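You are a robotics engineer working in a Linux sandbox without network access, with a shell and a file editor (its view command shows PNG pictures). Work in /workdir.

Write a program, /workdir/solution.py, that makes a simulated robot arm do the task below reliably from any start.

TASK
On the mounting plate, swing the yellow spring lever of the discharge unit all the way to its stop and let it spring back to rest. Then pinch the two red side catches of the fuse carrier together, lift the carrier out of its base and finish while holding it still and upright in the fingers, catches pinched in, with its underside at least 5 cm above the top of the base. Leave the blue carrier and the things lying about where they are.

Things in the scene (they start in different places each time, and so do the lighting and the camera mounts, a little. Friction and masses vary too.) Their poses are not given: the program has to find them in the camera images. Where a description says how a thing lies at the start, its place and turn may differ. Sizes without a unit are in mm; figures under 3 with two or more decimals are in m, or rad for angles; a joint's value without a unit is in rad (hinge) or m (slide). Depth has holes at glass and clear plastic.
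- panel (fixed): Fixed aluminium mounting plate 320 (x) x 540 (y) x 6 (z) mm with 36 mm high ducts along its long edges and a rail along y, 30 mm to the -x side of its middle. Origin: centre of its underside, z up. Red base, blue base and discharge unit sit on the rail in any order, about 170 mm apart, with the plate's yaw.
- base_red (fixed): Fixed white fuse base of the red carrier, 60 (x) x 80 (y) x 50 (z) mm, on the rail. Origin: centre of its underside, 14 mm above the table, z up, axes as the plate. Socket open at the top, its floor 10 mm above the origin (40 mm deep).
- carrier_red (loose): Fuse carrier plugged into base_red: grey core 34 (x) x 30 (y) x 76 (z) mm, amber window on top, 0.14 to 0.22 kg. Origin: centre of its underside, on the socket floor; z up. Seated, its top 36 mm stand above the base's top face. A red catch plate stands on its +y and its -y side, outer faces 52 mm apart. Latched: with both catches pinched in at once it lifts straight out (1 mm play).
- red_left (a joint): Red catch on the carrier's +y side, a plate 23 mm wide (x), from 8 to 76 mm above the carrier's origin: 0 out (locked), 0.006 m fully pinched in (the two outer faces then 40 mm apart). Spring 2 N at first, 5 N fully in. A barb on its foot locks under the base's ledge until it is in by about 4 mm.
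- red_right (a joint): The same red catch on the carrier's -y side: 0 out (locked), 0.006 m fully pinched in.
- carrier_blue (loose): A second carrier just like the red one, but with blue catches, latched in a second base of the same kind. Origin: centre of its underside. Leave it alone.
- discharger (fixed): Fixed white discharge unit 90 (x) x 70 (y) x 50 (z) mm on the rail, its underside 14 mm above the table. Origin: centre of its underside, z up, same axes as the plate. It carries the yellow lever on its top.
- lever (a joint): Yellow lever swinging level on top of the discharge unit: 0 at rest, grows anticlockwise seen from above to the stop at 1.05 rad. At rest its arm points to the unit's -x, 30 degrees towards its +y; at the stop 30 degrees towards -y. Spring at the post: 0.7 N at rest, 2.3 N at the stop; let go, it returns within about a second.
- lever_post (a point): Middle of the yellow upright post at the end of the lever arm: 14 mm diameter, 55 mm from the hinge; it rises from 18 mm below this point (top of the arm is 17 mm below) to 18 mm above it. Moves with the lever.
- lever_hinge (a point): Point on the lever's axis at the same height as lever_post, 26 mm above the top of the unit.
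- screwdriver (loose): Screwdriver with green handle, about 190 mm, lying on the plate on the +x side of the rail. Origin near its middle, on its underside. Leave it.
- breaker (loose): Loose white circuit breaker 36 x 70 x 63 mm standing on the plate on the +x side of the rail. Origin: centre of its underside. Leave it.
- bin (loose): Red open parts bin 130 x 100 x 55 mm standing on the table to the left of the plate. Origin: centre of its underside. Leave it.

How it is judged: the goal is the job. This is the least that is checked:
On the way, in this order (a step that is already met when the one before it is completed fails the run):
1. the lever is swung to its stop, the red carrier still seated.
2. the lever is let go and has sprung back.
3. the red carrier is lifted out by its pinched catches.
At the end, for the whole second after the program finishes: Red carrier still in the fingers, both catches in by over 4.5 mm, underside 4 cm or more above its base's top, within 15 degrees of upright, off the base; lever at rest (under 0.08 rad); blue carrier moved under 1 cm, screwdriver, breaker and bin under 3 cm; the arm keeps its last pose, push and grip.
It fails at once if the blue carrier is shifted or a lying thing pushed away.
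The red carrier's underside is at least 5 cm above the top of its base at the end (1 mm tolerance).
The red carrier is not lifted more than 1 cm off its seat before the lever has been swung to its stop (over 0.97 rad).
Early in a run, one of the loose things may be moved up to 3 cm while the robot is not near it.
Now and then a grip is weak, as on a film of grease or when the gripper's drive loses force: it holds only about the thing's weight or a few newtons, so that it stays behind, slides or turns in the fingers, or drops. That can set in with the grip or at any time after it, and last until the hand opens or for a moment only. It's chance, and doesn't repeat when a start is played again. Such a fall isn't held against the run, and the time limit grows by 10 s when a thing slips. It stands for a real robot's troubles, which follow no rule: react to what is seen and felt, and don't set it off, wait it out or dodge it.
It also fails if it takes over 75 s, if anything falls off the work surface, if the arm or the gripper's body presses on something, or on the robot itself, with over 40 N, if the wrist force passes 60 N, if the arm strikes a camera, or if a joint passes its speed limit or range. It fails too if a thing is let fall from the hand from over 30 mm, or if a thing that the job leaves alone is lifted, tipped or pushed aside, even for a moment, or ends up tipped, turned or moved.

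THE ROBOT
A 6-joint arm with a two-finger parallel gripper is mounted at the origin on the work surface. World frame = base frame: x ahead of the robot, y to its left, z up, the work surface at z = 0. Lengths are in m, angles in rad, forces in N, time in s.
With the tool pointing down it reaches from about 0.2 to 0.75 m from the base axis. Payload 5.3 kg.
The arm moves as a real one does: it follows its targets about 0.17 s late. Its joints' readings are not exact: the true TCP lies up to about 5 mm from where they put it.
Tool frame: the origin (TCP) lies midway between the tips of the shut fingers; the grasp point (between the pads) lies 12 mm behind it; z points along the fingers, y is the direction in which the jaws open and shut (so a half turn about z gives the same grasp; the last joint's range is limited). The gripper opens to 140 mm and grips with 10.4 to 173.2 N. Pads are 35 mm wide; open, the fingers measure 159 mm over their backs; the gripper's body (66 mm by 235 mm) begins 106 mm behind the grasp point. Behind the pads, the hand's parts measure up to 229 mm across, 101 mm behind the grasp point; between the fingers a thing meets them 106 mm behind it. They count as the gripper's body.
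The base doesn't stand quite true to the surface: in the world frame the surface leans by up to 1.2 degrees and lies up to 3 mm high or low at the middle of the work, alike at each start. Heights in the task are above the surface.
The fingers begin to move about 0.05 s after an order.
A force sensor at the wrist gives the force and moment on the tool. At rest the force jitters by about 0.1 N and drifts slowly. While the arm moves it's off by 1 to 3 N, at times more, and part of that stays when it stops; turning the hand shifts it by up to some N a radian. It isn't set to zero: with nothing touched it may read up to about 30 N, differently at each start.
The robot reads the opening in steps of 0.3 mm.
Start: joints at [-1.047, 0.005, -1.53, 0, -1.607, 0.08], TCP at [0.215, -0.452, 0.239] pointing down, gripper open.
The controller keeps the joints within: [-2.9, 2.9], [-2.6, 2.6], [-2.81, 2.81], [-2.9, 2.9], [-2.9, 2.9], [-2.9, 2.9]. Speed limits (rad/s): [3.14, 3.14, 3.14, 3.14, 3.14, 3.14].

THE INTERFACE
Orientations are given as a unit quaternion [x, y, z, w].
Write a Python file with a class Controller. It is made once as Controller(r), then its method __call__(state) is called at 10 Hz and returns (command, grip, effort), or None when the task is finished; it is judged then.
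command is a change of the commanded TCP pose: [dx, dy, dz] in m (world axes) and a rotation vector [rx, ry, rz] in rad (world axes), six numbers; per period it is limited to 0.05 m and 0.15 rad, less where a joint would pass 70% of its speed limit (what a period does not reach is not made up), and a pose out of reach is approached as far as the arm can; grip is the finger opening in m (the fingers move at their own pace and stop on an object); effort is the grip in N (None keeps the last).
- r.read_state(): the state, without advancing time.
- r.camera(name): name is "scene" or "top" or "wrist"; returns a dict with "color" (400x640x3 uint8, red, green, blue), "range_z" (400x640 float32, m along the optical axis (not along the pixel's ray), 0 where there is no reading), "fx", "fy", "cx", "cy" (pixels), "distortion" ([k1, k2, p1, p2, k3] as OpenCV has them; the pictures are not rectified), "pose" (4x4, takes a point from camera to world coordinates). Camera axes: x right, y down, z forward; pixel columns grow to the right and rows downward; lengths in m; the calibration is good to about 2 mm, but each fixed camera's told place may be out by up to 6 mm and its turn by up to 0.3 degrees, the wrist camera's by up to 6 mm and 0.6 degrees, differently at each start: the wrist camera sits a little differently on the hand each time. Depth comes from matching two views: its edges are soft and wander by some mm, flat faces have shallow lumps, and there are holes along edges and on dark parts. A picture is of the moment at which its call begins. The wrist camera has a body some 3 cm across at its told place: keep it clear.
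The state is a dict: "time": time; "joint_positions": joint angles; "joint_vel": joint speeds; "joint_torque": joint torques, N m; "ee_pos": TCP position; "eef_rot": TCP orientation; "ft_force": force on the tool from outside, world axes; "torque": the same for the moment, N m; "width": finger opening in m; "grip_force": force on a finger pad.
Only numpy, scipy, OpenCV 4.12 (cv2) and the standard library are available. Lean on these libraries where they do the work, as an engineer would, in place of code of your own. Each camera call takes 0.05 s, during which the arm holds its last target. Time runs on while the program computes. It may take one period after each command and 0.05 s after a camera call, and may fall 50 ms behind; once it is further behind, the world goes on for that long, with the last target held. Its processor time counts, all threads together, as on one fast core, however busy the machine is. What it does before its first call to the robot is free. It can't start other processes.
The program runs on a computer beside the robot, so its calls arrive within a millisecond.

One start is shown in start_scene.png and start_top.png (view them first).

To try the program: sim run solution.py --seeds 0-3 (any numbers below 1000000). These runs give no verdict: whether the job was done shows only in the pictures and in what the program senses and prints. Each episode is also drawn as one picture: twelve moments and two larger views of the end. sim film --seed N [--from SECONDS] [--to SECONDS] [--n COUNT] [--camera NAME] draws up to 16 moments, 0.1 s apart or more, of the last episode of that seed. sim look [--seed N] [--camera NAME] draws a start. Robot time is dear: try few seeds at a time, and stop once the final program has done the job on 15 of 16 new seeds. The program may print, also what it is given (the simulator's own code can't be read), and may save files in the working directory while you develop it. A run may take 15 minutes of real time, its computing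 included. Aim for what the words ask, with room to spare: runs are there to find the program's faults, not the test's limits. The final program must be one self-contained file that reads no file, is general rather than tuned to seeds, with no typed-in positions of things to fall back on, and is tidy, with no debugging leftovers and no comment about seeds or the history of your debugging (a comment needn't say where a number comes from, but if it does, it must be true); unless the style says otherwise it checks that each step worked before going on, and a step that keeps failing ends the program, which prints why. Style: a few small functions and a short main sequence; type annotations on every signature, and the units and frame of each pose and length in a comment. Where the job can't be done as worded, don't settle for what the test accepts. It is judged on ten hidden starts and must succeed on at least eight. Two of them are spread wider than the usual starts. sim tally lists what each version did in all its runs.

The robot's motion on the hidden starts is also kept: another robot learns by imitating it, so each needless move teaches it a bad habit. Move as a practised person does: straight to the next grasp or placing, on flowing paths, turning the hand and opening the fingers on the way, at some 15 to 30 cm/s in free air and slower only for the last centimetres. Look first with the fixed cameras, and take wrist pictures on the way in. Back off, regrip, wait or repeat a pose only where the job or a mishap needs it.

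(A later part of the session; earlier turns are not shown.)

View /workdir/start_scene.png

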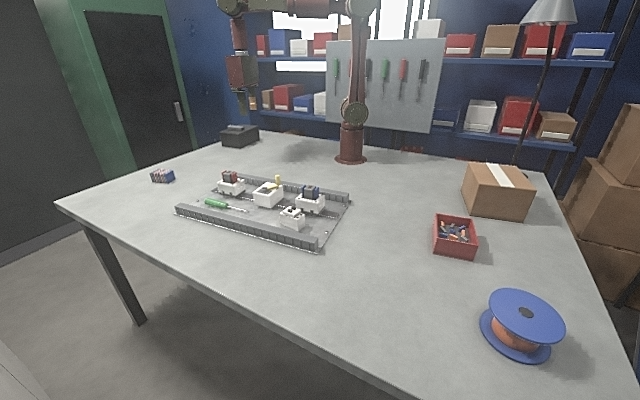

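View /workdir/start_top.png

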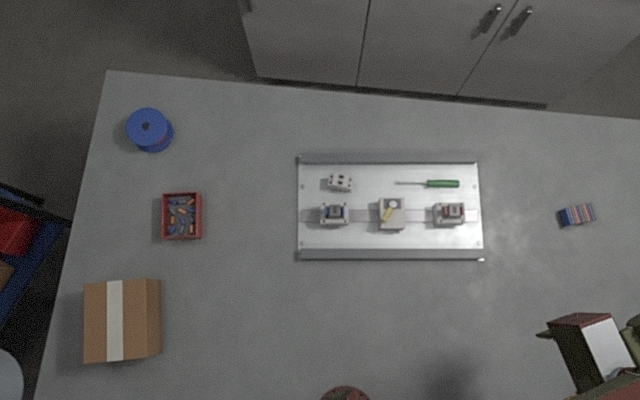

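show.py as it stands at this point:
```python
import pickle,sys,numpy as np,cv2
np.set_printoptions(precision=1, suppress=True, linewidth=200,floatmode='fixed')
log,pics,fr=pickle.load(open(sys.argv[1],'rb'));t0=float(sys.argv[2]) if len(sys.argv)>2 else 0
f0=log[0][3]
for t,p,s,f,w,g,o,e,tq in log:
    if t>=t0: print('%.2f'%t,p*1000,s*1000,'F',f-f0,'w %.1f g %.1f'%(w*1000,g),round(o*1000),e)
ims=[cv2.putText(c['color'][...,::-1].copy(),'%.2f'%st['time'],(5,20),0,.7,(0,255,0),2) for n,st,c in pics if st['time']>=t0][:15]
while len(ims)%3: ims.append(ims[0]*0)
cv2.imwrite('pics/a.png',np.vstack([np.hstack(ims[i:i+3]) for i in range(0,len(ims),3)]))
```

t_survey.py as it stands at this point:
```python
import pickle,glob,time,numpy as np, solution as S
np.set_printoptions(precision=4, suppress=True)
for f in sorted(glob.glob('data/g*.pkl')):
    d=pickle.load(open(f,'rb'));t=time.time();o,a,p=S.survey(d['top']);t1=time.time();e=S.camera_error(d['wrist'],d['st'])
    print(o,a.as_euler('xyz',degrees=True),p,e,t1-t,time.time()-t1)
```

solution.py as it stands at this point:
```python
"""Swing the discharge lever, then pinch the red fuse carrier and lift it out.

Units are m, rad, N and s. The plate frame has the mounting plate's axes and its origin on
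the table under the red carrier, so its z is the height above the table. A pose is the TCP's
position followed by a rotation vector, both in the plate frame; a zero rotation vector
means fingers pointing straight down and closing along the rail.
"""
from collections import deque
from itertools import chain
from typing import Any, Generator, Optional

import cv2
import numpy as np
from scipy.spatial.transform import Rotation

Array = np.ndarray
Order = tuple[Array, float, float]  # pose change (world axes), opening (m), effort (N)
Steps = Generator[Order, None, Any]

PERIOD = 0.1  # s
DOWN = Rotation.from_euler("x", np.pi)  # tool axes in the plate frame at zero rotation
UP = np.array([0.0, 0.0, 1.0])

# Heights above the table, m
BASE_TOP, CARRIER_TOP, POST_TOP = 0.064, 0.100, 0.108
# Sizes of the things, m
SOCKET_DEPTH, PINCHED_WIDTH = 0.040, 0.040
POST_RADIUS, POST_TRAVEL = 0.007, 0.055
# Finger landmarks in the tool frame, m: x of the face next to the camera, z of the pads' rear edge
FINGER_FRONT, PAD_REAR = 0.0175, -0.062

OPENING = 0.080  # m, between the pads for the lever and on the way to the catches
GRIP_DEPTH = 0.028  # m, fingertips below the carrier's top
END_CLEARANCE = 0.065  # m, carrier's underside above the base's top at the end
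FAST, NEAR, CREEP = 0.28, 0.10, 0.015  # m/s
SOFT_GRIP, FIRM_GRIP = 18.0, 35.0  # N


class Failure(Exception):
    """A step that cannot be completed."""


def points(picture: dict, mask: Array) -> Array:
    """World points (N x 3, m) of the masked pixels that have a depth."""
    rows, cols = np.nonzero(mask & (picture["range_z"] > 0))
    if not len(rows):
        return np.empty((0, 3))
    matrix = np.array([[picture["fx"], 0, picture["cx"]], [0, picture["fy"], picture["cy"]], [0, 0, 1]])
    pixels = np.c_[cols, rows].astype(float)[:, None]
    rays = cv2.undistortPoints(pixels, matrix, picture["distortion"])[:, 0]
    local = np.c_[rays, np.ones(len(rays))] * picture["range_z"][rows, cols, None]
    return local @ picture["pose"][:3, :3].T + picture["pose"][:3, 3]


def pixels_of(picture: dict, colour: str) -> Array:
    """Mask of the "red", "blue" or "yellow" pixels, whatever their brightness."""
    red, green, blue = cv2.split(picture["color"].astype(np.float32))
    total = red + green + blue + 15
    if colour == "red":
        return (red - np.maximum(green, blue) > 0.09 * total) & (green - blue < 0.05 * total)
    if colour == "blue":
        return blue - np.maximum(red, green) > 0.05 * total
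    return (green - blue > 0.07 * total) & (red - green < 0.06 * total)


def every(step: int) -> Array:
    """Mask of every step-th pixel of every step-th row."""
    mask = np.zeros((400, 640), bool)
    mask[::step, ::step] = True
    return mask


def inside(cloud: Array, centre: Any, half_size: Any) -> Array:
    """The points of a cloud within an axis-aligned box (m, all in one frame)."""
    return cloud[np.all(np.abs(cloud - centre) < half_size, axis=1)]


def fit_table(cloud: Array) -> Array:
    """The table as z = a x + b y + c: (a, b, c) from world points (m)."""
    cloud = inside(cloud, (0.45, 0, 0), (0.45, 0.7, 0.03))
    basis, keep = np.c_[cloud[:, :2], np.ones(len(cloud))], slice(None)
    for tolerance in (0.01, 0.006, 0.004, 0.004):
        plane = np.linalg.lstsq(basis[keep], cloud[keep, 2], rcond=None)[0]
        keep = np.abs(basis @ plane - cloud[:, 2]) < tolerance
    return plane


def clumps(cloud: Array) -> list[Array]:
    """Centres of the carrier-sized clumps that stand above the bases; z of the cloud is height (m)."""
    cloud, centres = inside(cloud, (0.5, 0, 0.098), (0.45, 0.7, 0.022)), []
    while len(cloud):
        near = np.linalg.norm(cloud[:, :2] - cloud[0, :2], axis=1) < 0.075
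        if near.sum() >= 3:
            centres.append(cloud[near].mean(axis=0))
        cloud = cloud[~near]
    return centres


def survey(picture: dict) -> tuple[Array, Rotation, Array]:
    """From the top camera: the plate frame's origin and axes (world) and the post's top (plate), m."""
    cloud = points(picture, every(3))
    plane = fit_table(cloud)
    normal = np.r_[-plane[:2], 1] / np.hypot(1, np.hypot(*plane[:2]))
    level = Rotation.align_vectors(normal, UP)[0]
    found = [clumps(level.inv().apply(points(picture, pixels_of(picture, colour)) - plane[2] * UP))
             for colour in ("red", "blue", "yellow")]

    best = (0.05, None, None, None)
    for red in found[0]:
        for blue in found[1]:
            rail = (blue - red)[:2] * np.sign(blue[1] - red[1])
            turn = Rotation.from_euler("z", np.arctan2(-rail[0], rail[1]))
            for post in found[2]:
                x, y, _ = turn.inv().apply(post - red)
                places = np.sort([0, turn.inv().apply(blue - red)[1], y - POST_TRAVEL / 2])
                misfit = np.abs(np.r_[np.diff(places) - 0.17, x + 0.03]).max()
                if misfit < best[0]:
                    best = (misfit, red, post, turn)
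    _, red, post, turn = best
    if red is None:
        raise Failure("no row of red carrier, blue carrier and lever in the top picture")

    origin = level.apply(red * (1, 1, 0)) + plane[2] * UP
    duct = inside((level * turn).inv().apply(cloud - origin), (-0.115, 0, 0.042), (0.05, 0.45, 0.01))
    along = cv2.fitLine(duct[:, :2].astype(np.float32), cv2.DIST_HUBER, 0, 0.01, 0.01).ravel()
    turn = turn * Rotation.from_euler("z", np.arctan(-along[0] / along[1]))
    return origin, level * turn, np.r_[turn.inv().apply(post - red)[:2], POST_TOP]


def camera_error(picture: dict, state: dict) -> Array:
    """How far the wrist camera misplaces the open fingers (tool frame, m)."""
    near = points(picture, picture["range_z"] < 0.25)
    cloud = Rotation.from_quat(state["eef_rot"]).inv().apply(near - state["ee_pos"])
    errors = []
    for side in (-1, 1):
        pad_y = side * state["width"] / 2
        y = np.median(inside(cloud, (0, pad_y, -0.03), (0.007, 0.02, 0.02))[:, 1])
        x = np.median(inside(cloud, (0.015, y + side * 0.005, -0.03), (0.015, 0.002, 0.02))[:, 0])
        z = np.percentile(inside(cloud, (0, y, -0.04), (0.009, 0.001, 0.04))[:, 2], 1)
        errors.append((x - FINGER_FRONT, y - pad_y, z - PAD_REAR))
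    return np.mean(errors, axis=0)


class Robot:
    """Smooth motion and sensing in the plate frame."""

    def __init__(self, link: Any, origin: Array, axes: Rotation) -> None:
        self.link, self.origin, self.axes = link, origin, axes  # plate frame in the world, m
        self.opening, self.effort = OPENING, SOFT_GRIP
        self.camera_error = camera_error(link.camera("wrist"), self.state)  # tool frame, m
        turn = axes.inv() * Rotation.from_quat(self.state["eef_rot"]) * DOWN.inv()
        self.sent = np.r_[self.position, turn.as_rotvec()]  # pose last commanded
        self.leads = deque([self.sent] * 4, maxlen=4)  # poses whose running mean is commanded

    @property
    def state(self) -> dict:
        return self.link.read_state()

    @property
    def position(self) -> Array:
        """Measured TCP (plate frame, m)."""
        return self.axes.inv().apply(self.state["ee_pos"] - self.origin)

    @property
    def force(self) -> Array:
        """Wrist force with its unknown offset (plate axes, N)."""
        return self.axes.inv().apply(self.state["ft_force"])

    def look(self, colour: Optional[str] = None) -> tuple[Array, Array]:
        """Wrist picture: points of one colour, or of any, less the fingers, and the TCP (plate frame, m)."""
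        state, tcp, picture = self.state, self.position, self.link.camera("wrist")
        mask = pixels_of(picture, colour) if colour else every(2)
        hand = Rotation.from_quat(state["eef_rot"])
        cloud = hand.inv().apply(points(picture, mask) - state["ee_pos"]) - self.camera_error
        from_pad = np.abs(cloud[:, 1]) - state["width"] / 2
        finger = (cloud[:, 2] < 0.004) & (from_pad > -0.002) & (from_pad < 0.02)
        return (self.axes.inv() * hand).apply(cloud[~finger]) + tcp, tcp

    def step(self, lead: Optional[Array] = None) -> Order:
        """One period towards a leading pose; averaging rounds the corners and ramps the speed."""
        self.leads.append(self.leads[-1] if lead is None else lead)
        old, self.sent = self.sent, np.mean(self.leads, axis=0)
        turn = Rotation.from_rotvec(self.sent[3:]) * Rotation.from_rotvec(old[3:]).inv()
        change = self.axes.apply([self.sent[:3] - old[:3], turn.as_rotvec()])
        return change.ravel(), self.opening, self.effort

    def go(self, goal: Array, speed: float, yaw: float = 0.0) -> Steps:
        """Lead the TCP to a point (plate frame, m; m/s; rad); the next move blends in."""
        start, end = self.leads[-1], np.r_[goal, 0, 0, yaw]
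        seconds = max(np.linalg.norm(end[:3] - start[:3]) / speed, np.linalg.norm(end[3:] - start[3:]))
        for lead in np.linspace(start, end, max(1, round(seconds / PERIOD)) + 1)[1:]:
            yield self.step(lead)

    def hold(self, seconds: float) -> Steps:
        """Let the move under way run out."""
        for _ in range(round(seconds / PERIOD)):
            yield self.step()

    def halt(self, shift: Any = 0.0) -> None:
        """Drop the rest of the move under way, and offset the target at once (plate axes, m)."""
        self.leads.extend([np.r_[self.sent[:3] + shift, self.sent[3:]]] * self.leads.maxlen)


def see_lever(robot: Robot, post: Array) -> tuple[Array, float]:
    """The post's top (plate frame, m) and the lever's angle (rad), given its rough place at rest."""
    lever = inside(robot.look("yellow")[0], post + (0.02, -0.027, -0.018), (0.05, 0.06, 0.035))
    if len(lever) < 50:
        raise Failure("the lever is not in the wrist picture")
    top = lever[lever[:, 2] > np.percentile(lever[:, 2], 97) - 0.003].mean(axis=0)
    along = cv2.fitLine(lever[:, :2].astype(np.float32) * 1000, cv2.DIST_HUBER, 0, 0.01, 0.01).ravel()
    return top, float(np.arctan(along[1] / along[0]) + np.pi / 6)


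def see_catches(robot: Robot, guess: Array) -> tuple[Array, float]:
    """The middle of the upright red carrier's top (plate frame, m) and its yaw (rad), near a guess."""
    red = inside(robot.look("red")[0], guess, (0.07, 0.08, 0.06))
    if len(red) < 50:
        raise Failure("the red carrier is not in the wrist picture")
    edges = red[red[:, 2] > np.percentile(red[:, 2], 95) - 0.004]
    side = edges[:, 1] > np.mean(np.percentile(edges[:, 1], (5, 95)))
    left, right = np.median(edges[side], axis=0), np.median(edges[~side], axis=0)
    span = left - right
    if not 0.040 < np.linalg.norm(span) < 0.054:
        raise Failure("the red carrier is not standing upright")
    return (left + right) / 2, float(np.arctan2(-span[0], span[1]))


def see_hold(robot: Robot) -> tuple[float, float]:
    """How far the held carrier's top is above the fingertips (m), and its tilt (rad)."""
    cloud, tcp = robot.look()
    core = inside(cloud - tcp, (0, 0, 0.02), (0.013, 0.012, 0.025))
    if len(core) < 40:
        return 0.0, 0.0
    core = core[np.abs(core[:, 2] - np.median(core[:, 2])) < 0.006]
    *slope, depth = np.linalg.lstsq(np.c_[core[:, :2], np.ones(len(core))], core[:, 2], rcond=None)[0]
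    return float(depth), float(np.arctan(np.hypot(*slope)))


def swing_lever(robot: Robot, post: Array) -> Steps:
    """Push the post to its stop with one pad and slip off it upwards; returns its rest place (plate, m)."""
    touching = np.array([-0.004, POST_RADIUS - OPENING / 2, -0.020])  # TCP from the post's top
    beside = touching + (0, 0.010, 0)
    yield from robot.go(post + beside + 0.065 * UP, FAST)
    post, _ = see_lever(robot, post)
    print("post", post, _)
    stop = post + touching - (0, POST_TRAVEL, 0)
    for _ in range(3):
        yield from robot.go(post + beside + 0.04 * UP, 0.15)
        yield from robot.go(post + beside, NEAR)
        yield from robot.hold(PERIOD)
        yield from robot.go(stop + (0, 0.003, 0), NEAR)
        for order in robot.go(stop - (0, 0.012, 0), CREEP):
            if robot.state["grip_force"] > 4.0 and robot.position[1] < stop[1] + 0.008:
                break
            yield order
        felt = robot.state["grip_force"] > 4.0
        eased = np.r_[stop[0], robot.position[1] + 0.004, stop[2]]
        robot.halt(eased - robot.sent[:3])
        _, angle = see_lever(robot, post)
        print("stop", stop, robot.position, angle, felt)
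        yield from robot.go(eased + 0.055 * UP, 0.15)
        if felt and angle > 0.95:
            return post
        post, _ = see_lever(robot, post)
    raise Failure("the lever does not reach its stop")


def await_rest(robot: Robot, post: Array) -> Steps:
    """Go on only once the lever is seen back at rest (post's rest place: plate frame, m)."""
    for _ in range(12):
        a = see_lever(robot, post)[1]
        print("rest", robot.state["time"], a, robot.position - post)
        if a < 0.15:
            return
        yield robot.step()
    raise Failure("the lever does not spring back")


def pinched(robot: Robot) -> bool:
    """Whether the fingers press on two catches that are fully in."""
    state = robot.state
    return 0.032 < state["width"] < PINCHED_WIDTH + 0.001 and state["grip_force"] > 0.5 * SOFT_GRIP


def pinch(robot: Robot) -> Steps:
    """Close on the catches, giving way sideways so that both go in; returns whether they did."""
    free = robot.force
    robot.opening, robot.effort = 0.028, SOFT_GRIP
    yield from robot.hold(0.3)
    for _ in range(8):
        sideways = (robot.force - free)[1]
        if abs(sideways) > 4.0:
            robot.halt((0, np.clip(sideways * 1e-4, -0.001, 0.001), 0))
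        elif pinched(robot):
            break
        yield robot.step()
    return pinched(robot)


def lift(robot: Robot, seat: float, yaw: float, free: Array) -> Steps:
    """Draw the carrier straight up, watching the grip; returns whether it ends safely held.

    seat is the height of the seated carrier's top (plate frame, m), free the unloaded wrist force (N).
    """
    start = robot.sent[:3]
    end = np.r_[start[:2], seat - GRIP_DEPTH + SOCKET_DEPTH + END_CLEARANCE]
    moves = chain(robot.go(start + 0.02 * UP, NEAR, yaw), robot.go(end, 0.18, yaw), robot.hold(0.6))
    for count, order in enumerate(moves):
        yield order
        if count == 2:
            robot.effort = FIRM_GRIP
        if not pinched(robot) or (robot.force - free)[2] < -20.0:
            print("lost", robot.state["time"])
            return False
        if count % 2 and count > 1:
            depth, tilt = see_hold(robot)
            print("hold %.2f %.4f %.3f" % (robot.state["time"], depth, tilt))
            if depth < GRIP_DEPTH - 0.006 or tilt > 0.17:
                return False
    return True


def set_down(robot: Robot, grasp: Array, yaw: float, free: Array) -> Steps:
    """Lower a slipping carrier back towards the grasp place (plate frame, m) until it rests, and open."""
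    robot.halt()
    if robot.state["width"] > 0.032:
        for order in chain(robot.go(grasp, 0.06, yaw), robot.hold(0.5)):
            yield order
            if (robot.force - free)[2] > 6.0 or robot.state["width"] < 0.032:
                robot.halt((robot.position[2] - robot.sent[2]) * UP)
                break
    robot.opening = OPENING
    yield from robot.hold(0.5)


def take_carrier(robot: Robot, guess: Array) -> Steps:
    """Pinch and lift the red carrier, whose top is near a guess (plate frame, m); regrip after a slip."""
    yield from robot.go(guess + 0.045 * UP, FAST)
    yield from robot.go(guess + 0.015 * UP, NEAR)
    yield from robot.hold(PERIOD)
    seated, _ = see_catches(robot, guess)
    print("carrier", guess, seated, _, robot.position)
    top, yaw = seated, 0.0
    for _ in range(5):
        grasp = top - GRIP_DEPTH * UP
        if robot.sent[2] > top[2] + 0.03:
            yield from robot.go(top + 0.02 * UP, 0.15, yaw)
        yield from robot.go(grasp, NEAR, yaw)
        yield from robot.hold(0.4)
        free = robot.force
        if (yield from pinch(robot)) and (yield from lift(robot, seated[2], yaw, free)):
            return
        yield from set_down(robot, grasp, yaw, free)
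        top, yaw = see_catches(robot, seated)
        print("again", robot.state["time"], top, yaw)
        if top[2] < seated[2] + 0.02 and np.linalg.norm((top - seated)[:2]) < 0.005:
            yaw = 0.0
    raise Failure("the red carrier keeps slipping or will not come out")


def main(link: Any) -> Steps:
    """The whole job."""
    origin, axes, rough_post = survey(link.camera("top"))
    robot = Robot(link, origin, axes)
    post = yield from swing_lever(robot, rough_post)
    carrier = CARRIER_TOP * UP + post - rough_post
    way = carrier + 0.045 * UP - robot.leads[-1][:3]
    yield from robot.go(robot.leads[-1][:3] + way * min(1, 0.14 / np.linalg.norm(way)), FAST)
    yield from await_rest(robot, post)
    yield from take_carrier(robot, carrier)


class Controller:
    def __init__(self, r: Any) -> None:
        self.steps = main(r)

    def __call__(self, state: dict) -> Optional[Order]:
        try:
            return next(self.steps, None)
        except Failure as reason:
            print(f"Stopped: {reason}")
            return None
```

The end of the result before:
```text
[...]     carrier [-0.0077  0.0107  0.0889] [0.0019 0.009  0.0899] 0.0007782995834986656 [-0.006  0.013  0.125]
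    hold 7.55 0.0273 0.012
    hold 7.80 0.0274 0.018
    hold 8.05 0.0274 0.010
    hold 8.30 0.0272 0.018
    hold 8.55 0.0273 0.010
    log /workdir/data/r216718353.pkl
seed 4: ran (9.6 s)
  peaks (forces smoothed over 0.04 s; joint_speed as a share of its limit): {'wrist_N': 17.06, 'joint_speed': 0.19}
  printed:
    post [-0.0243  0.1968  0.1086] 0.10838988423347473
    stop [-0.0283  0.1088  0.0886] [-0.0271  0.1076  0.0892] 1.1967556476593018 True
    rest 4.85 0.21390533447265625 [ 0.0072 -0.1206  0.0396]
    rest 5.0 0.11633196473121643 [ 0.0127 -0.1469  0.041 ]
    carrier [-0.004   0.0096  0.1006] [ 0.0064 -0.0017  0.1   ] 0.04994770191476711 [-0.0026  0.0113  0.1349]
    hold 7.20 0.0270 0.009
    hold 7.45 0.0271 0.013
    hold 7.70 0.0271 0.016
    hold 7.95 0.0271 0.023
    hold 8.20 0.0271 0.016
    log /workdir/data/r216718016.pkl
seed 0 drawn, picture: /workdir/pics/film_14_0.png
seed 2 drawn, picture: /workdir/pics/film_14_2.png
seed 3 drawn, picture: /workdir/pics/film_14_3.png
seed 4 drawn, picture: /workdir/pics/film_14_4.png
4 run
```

```bash
cd /workdir; python3 show.py data/r216727850.pkl 2.0; cat > v6.py <<'E'
import pickle,glob,sys,numpy as np,cv2, solution as S
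from scipy.spatial.transform import Rotation
class L:
    def __init__(s,st,c): s.st,s.c=st,c
    def read_state(s): return s.st
    def camera(s,n): return s.c
def rob(fr,st,c):
    r=S.Robot.__new__(S.Robot);r.link=L(st,c);r.origin,r.axes,r.camera_error=fr;return r
if __name__=='__main__':
  rows=[]
  for f in ['216718641','216727850','216718353','216718016']:
    log,pics,fr=pickle.load(open('data/r%s.pkl'%f,'rb'));post=S.survey(pics[0][2])[2];row=[]
    for n,st,c in pics[2:5]:
        r=rob(fr,st,c);P=S.inside(r.look('yellow')[0],post+(0.02, -0.027, -0.018), (0.05, 0.06, 0.035))
        im=np.zeros((400,400,3),'u1');q=(P-post)*4000
        col=cv2.applyColorMap(np.clip((P[:,2]-.05)/.07*255,0,255).astype('u1')[:,None],cv2.COLORMAP_TURBO)[:,0]
        for a,k in zip(q,col): cv2.circle(im,(int(80-a[1]),int(300-a[0])),1,k.tolist(),-1)
        row.append(im)
    row.append(pics[3][2]['color'][:,100:500,::-1]);rows.append(np.hstack(row))
  cv2.imwrite('pics/b.png',np.vstack(rows))
E
python3 v6.py
```

View /workdir/pics/b.png

```text
2.05 [ -36.6 -326.0  129.0] [ -39.4 -323.6  107.1] F [1.5 1.9 0.2] w 80.0 g 0.0 80 18.0
2.15 [ -38.2 -324.5  116.1] [ -39.4 -323.6   97.1] F [ 0.7  1.7 -0.4] w 80.0 g 0.0 80 18.0
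2.25 [ -39.0 -324.1  104.8] [ -39.4 -323.6   89.6] F [ 0.3  1.5 -0.2] w 80.0 g 0.0 80 18.0
2.35 [ -39.3 -324.0   95.6] [ -39.4 -326.2   84.6] F [ 0.9  2.2 -0.3] w 80.0 g 0.0 80 18.0
2.45 [ -39.2 -324.2   89.0] [ -39.4 -331.4   82.1] F [ 0.9  2.6 -0.6] w 80.0 g 0.0 80 18.0
2.55 [ -39.1 -327.2   85.0] [ -39.4 -339.1   82.1] F [ 0.7  2.4 -0.3] w 80.0 g 0.0 80 18.0
2.65 [ -39.3 -333.5   83.2] [ -39.4 -349.5   82.1] F [-1.8  7.5  3.1] w 80.0 g 2.1 80 18.0
2.75 [ -41.3 -342.1   81.3] [ -39.4 -359.8   82.1] F [-1.4  6.0  1.9] w 80.0 g 1.7 80 18.0
2.85 [ -43.1 -352.0   79.5] [ -39.4 -370.1   82.1] F [-2.7  5.4  0.8] w 80.0 g 1.6 80 18.0
2.95 [ -42.8 -362.4   79.5] [ -39.4 -378.3   82.1] F [-2.0  4.5 -0.8] w 80.0 g 1.4 80 18.0
3.05 [ -41.4 -372.5   80.5] [ -39.4 -384.2   82.1] F [-0.3  3.3 -2.0] w 80.0 g 1.3 80 18.0
3.15 [ -40.0 -380.0   81.4] [ -39.4 -387.9   82.1] F [ 2.4  4.4 -2.6] w 80.0 g 1.6 80 18.0
3.25 [ -39.0 -385.1   82.1] [ -39.4 -389.4   82.1] F [ 3.7  5.0 -2.6] w 80.0 g 2.0 80 18.0
3.35 [ -38.5 -388.0   82.6] [ -39.4 -390.9   82.1] F [ 5.6  6.7 -2.9] w 80.0 g 3.4 80 18.0
3.45 [ -38.2 -389.0   82.6] [ -39.4 -392.4   82.1] F [ 9.1 20.6 -5.3] w 80.3 g 9.5 80 18.0
3.60 [ -38.0 -389.5   82.5] [ -39.4 -385.0   85.5] F [ 8.8 26.2 -5.0] w 80.3 g 12.3 80 18.0
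3.70 [ -38.0 -388.6   82.5] [ -39.4 -385.0   92.4] F [-3.5 10.2  0.5] w 80.3 g 4.5 80 18.0
3.80 [ -38.0 -387.8   85.1] [ -39.4 -385.0  102.7] F [ 1.2  4.5 -3.3] w 80.0 g 1.2 80 18.0
3.90 [ -38.5 -387.0   93.5] [ -39.4 -385.0  116.5] F [ 0.9  4.5 -3.3] w 80.0 g 1.3 80 18.0
4.00 [ -38.6 -385.9  106.4] [ -38.9 -378.0  126.8] F [ 1.2  2.0 -0.0] w 80.0 g 0.0 80 18.0
4.10 [ -37.9 -381.6  119.3] [ -37.9 -364.1  133.8] F [1.1 0.0 0.8] w 80.0 g 0.0 80 18.0
4.20 [ -37.2 -370.9  128.8] [ -36.3 -343.1  137.3] F [0.5 0.4 1.3] w 80.0 g 0.0 80 18.0
4.30 [ -35.8 -353.9  134.7] [ -34.2 -315.2  137.5] F [1.3 0.6 0.8] w 80.0 g 0.0 80 18.0
4.40 [ -33.5 -331.0  137.8] [ -32.1 -287.3  137.6] F [0.1 0.8 0.1] w 80.0 g 0.0 80 18.0
4.55 [ -30.2 -296.9  139.6] [ -30.0 -259.5  137.8] F [0.9 1.4 0.2] w 80.0 g 0.0 80 18.0
4.65 [ -29.1 -274.8  139.9] [ -28.0 -231.8  137.9] F [ 0.9  0.6 -0.3] w 80.0 g 0.0 80 18.0
4.75 [ -26.8 -249.5  142.2] [ -25.9 -204.2  138.0] F [1.3 1.5 0.8] w 80.0 g 0.0 80 18.0
4.85 [ -24.2 -222.7  143.7] [ -23.8 -176.7  138.2] F [ 1.0  2.4 -0.2] w 80.0 g 0.0 80 18.0
4.95 [ -21.8 -195.6  144.3] [ -21.8 -149.2  138.3] F [ 0.8  1.7 -0.4] w 80.0 g 0.0 80 18.0
5.05 [ -19.4 -168.3  144.7] [ -19.7 -121.7  138.5] F [ 0.1  1.7 -0.3] w 80.0 g 0.0 80 18.0
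5.15 [ -16.9 -140.9  145.0] [-17.6 -94.2 138.6] F [ 0.9  0.9 -0.5] w 80.0 g 0.0 80 18.0
5.25 [ -15.0 -113.8  145.3] [-15.6 -66.7 138.8] F [1.4 2.3 0.3] w 80.0 g 0.0 80 18.0
5.35 [-12.7 -86.3 145.7] [-13.5 -39.2 138.9] F [ 1.0  1.8 -0.4] w 80.0 g 0.0 80 18.0
5.45 [-10.7 -58.8 145.8] [-12.0 -18.6 136.5] F [0.9 2.2 0.3] w 80.0 g 0.0 80 18.0
5.55 [ -9.3 -35.2 144.5] [-11.0  -4.8 131.6] F [0.6 3.2 0.8] w 80.0 g 0.0 80 18.0
5.65 [-10.1 -17.9 140.6] [-10.4   2.1 124.1] F [1.2 3.6 0.7] w 80.0 g 0.0 80 18.0
5.75 [-11.5  -6.3 132.6] [-10.4   2.1 116.6] F [1.4 3.0 0.3] w 80.0 g 0.0 80 18.0
5.90 [ -8.3   2.2 123.9] [-10.3   2.0 108.9] F [1.5 2.1 1.4] w 80.0 g 0.0 80 18.0
6.00 [ -7.7   3.5 117.2] [-10.1   2.0 101.0] F [1.1 1.8 0.5] w 80.0 g 0.0 80 18.0
6.10 [ -8.4   3.5 108.4] [-9.7  1.9 92.8] F [ 0.7  1.9 -0.0] w 80.0 g 0.0 80 18.0
6.20 [-8.8  3.4 99.2] [-9.3  1.8 81.9] F [1.2 2.2 0.2] w 80.0 g 0.0 80 18.0
6.30 [-8.9  3.4 89.2] [-8.9  1.8 73.8] F [ 1.7  1.7 -0.2] w 80.0 g 0.0 80 18.0
6.40 [-9.1  3.4 79.9] [-8.7  1.7 68.3] F [ 0.6  1.4 -0.6] w 80.0 g 0.0 80 18.0
6.50 [-9.1  3.4 73.0] [-8.6  1.7 65.6] F [ 0.9  1.4 -0.5] w 80.0 g 0.0 80 18.0
6.60 [-9.0  3.5 68.7] [-8.6  1.7 65.6] F [ 0.8  1.3 -0.6] w 80.0 g 0.0 80 18.0
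6.70 [-8.9  3.5 66.9] [-8.6  1.7 65.6] F [ 1.1  1.9 -0.2] w 73.4 g 0.0 28 18.0
6.80 [-8.8  3.6 66.5] [-8.6  1.7 65.6] F [1.9 0.9 3.6] w 47.4 g 3.4 28 18.0
6.90 [-8.6  3.3 66.6] [-8.6  1.7 65.6] F [ -0.9 -10.3  18.3] w 38.7 g 17.8 28 18.0
7.00 [-8.7  3.2 66.6] [-8.6  0.7 65.6] F [ -0.7 -10.5  17.4] w 38.7 g 18.1 28 18.0
7.10 [-8.6  3.2 66.6] [-8.6 -0.3 65.6] F [-1.3 -9.5 17.4] w 38.7 g 18.1 28 18.0
7.20 [-8.6  3.1 66.6] [-8.6 -1.3 65.6] F [-2.5 -2.9 21.8] w 38.7 g 18.1 28 18.0
7.30 [-8.5  3.0 66.6] [-8.6 -1.7 65.6] F [-3.5  1.7 24.7] w 38.7 g 18.1 28 18.0
7.40 [-8.6  2.9 66.5] [-8.6 -1.7 68.1] F [-4.0  3.3 25.6] w 38.7 g 18.1 28 18.0
7.50 [-8.6  3.0 66.5] [-8.6 -1.7 73.1] F [-4.0  3.5 25.7] w 38.7 g 18.1 28 18.0
7.60 [-8.7  2.9 66.7] [-8.6 -1.7 82.4] F [1.7 5.6 7.8] w 38.4 g 18.0 28 18.0
7.70 [-10.1   1.4  69.6] [-8.6 -1.7 95.9] F [ 8.1  4.5 -8.0] w 36.6 g 35.0 28 35.0
7.85 [-10.0   1.3  84.2] [ -8.6  -1.7 111.1] F [ 4.2  4.8 -5.1] w 36.6 g 35.0 28 35.0
7.95 [-9.9  1.4 95.8] [ -8.6  -1.7 128.1] F [ 3.6  4.9 -4.4] w 36.6 g 35.0 28 35.0
8.10 [-10.7   0.2 117.3] [ -8.6  -1.7 145.1] F [ 1.1  1.4 -1.2] w 36.6 g 35.0 28 35.0
8.20 [-10.1  -0.1 132.4] [ -8.6  -1.7 157.9] F [ 1.1  1.4 -1.4] w 36.6 g 35.0 28 35.0
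8.35 [ -8.7   0.1 152.6] [ -8.6  -1.7 166.4] F [ 1.1  2.1 -1.0] w 36.6 g 35.0 28 35.0
8.45 [ -8.7  -0.1 161.0] [ -8.6  -1.7 170.6] F [ 1.7  1.3 -1.6] w 36.6 g 35.0 28 35.0
8.60 [ -8.5  -0.1 168.9] [ -8.6  -1.7 170.6] F [ 1.2  1.7 -1.4] w 36.6 g 35.0 28 35.0
8.70 [ -8.7  -0.2 170.3] [ -8.6  -1.7 170.6] F [ 1.1  1.6 -1.6] w 36.6 g 35.0 28 35.0
8.85 [ -8.8  -0.2 170.8] [ -8.6  -1.7 170.6] F [ 1.0  1.7 -1.9] w 36.6 g 35.0 28 35.0
```

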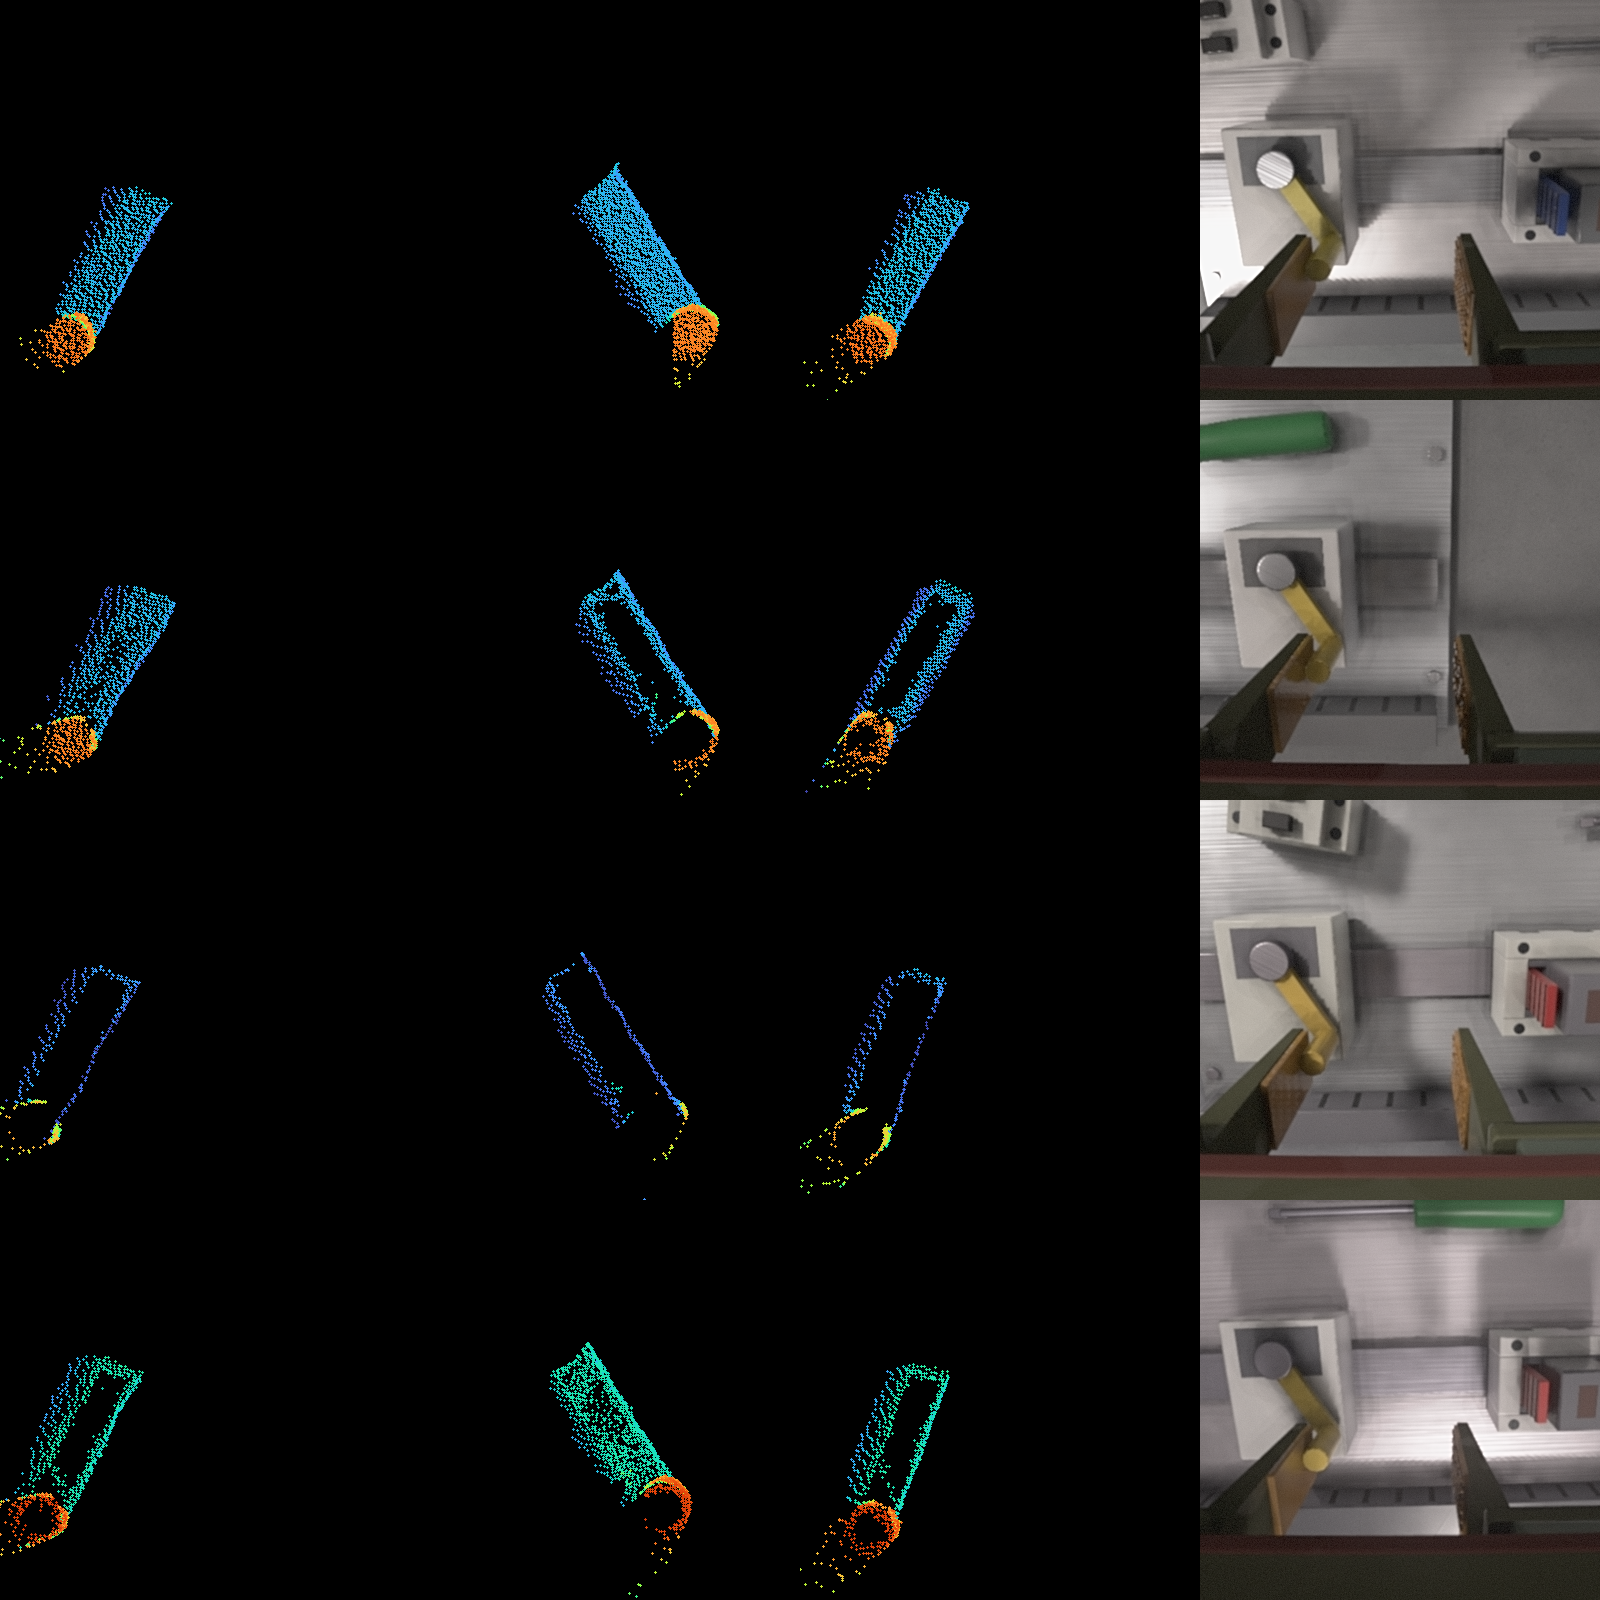

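```bash
cd /workdir; python3 - <<'E'
s=open('solution.py').read()
a=s.index('def pixels_of');b=s.index('def every')
s=s[:a]+'''def pixels_of(picture: dict, colour: str) -> Array:
    """Mask of the pixels of a colour in HUES, after taking out the tint of the light."""
    grey = np.median(picture["color"][:320:8, ::8].reshape(-1, 3), axis=0)
    balanced = cv2.transform(picture["color"], np.diag(grey.mean() / grey))
    hue, saturation, value = cv2.split(cv2.cvtColor(balanced, cv2.COLOR_RGB2HSV))
    off_hue = np.abs((hue.astype(np.int16) - HUES[colour] + 90) % 180 - 90)
    return (off_hue <= 12) & (saturation > 65) & (value > 25)


'''+s[b:]
s=s.replace('''# Heights above the table''','''HUES = {"red": 177, "yellow": 27, "blue": 112}  # OpenCV's scale, 0 to 180

# Heights above the table''')
a=s.index('def see_lever');b=s.index('def see_catches')
s=s[:a]+'''def see_lever(robot: Robot, post: Array) -> tuple[Array, float]:
    """The post's top (plate frame, m) and the lever's angle (rad), given its rough place at rest."""
    lever = inside(robot.look("yellow")[0], post + (0.02, -0.027, -0.018), (0.05, 0.06, 0.04))
    if len(lever) < 100:
        raise Failure("the lever is not in the wrist picture")
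    low, high = np.percentile(lever[:, 2], (30, 97))
    top = lever[lever[:, 2] > high - 0.002].mean(axis=0)
    arm = lever[np.abs(lever[:, 2] - low) < 0.003]
    along = np.linalg.eigh(np.cov(arm[:, :2].T))[1][:, 1]
    return top, float(np.arctan(along[1] / along[0]) + np.pi / 6)


'''+s[b:]
open('solution.py','w').write(s)
E
python3 t_survey.py; python3 v6.py; cat > v7.py <<'E'
from v6 import *
np.set_printoptions(precision=4, suppress=True, linewidth=200)
for f in sorted(glob.glob('data/r*.pkl')):
    log,pics,fr=pickle.load(open(f,'rb'));post=S.survey(pics[0][2])[2];print(f)
    for n,st,c in pics[2:8]:
        r=rob(fr,st,c);o='%.2f '%st['time']+str(r.position)
        for fn,g in((S.see_lever,post),(S.see_catches,.1*S.UP)):
            try: p,a=fn(r,g);o+=' | %s %.3f'%(p,a)
            except S.Failure as e:o+=' | -'
        print(o)
E
python3 v7.py
```

View /workdir/pics/b.png

```text
[0.546  0.1532 0.0056] [ -0.3966   0.8766 -11.4701] [-0.0263 -0.3028  0.108 ] [-0.0042  0.0016  0.0005] 0.06787872314453125 0.02597355842590332
[ 0.5386 -0.0771  0.0102] [-0.405   1.1186  2.1713] [-0.0226  0.1981  0.108 ] [ 0.0003  0.0005 -0.0027] 0.05156445503234863 0.03092360496520996
[ 0.5262 -0.0776  0.007 ] [ -0.4082   1.0051 -14.0276] [-0.0241  0.359   0.108 ] [-0.0029  0.0023 -0.0025] 0.04602313041687012 0.018140792846679688
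[ 0.6133  0.0946 -0.0036] [ 0.2731  1.0998 12.5373] [-0.0206 -0.1401  0.108 ] [-0.0025 -0.0036 -0.0006] 0.06000828742980957 0.029104232788085938
[ 0.5414  0.0939 -0.0084] [-0.3158  1.0758 -5.5447] [-0.0228 -0.1411  0.108 ] [0.0045 0.0021 0.0023] 0.05312037467956543 0.033168792724609375
[ 0.5476 -0.2202 -0.0025] [ -0.5294   1.0497 -12.8833] [-0.0209  0.1861  0.108 ] [0.0011 0.0008 0.004 ] 0.054805755615234375 0.03331637382507324
data/r216538762.pkl
3.00 [-0.0489  0.253   0.1642] | [-0.0338  0.3626  0.1027] 0.021 | -
5.25 [-0.037   0.2786  0.0815] | [-0.0317  0.3064  0.102 ] 1.083 | -
6.60 [-0.0069  0.0888  0.1404] | - | [-0.0044  0.0053  0.0926] 0.016
data/r216547546.pkl
2.10 [-0.1073 -0.2037  0.1688] | [-0.0256 -0.1421  0.1114] 0.017 | -
4.25 [-0.027  -0.2267  0.0898] | [-0.023  -0.1989  0.1119] 1.130 | -
5.40 [-0.0088 -0.092   0.1438] | [-0.0173 -0.145   0.1159] 0.023 | [-0.0027 -0.0001  0.1026] 0.043
5.45 [-0.0071 -0.0782  0.144 ] | [-0.0235 -0.1426  0.1107] 0.034 | [-0.0006 -0.0003  0.1025] 0.089
5.80 [-0.003  -0.0189  0.1364] | [-0.023  -0.1423  0.1103] 0.063 | [-0.0009 -0.      0.1023] 0.026
6.75 [-0.0024  0.0003  0.0769] | [-0.0227 -0.1428  0.1103] 0.011 | [-0.0006 -0.0006  0.1024] 0.034
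data/r216718016.pkl
2.00 [-0.0696  0.0881  0.1683] | [-0.0244  0.1967  0.109 ] 0.057 | [0.0059 0.0003 0.0987] 0.009
3.95 [-0.0273  0.1079  0.0892] | [-0.0216  0.1406  0.1086] 1.083 | [ 0.0076 -0.0008  0.0989] 0.027
4.80 [-0.0198  0.086   0.1457] | [-0.0267  0.1888  0.109 ] 0.175 | [ 0.0068 -0.0005  0.0992] 0.017
4.95 [-0.0132  0.058   0.1499] | [-0.0241  0.1957  0.1095] 0.042 | [ 0.0064 -0.0007  0.0996] 0.029
5.50 [-0.0031  0.0115  0.1384] | [-0.0252  0.1954  0.11  ] 0.062 | [ 0.0065 -0.0017  0.1   ] 0.046
7.15 [ 0.0054 -0.0017  0.0774] | - | -
data/r216718353.pkl
2.30 [-0.0741  0.099   0.164 ] | [-0.0278  0.2101  0.0998] 0.018 | [0.0009 0.0105 0.0885] 0.005
4.35 [-0.0322  0.1208  0.0777] | [-0.0253  0.1536  0.0992] 1.098 | [0.0029 0.0092 0.0887] 0.014
5.20 [-0.0245  0.0957  0.1334] | [-0.0302  0.2033  0.1001] 0.164 | [0.0023 0.0096 0.089 ] -0.029
5.75 [-0.0077  0.0142  0.128 ] | [-0.0276  0.2043  0.1001] 0.037 | [0.0019 0.009  0.0899] 0.004
7.50 [0.0008 0.0088 0.0675] | - | -
7.75 [0.001  0.0086 0.097 ] | [-0.0051  0.1948  0.0666] 0.117 | -
data/r216718641.pkl
3.00 [-0.0491  0.2494  0.1642] | [-0.034   0.3623  0.1027] 0.017 | -
5.05 [-0.0371  0.2738  0.0835] | [-0.0317  0.3067  0.1021] 1.092 | -
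6.00 [-0.0296  0.2282  0.1404] | [-0.0339  0.3623  0.1033] 0.020 | -
6.95 [-0.0102  0.011   0.1319] | - | [-0.0041  0.0049  0.0937] 0.035
8.50 [-0.005   0.004   0.0712] | - | -
8.75 [-0.0046  0.0039  0.1011] | - | -
data/r216727850.pkl
1.50 [-0.0678 -0.4     0.1744] | [-0.035  -0.301   0.1022] -0.037 | -
3.45 [-0.0382 -0.389   0.0826] | [-0.034  -0.3561  0.1024] 1.093 | -
4.40 [-0.0335 -0.331   0.1378] | [-0.0344 -0.3001  0.1025] -0.001 | -
5.75 [-0.0115 -0.0063  0.1326] | - | [-0.0086  0.0017  0.0936] 0.017
7.70 [-0.0101  0.0014  0.0696] | - | -
7.95 [-0.0099  0.0014  0.0958] | - | -
```

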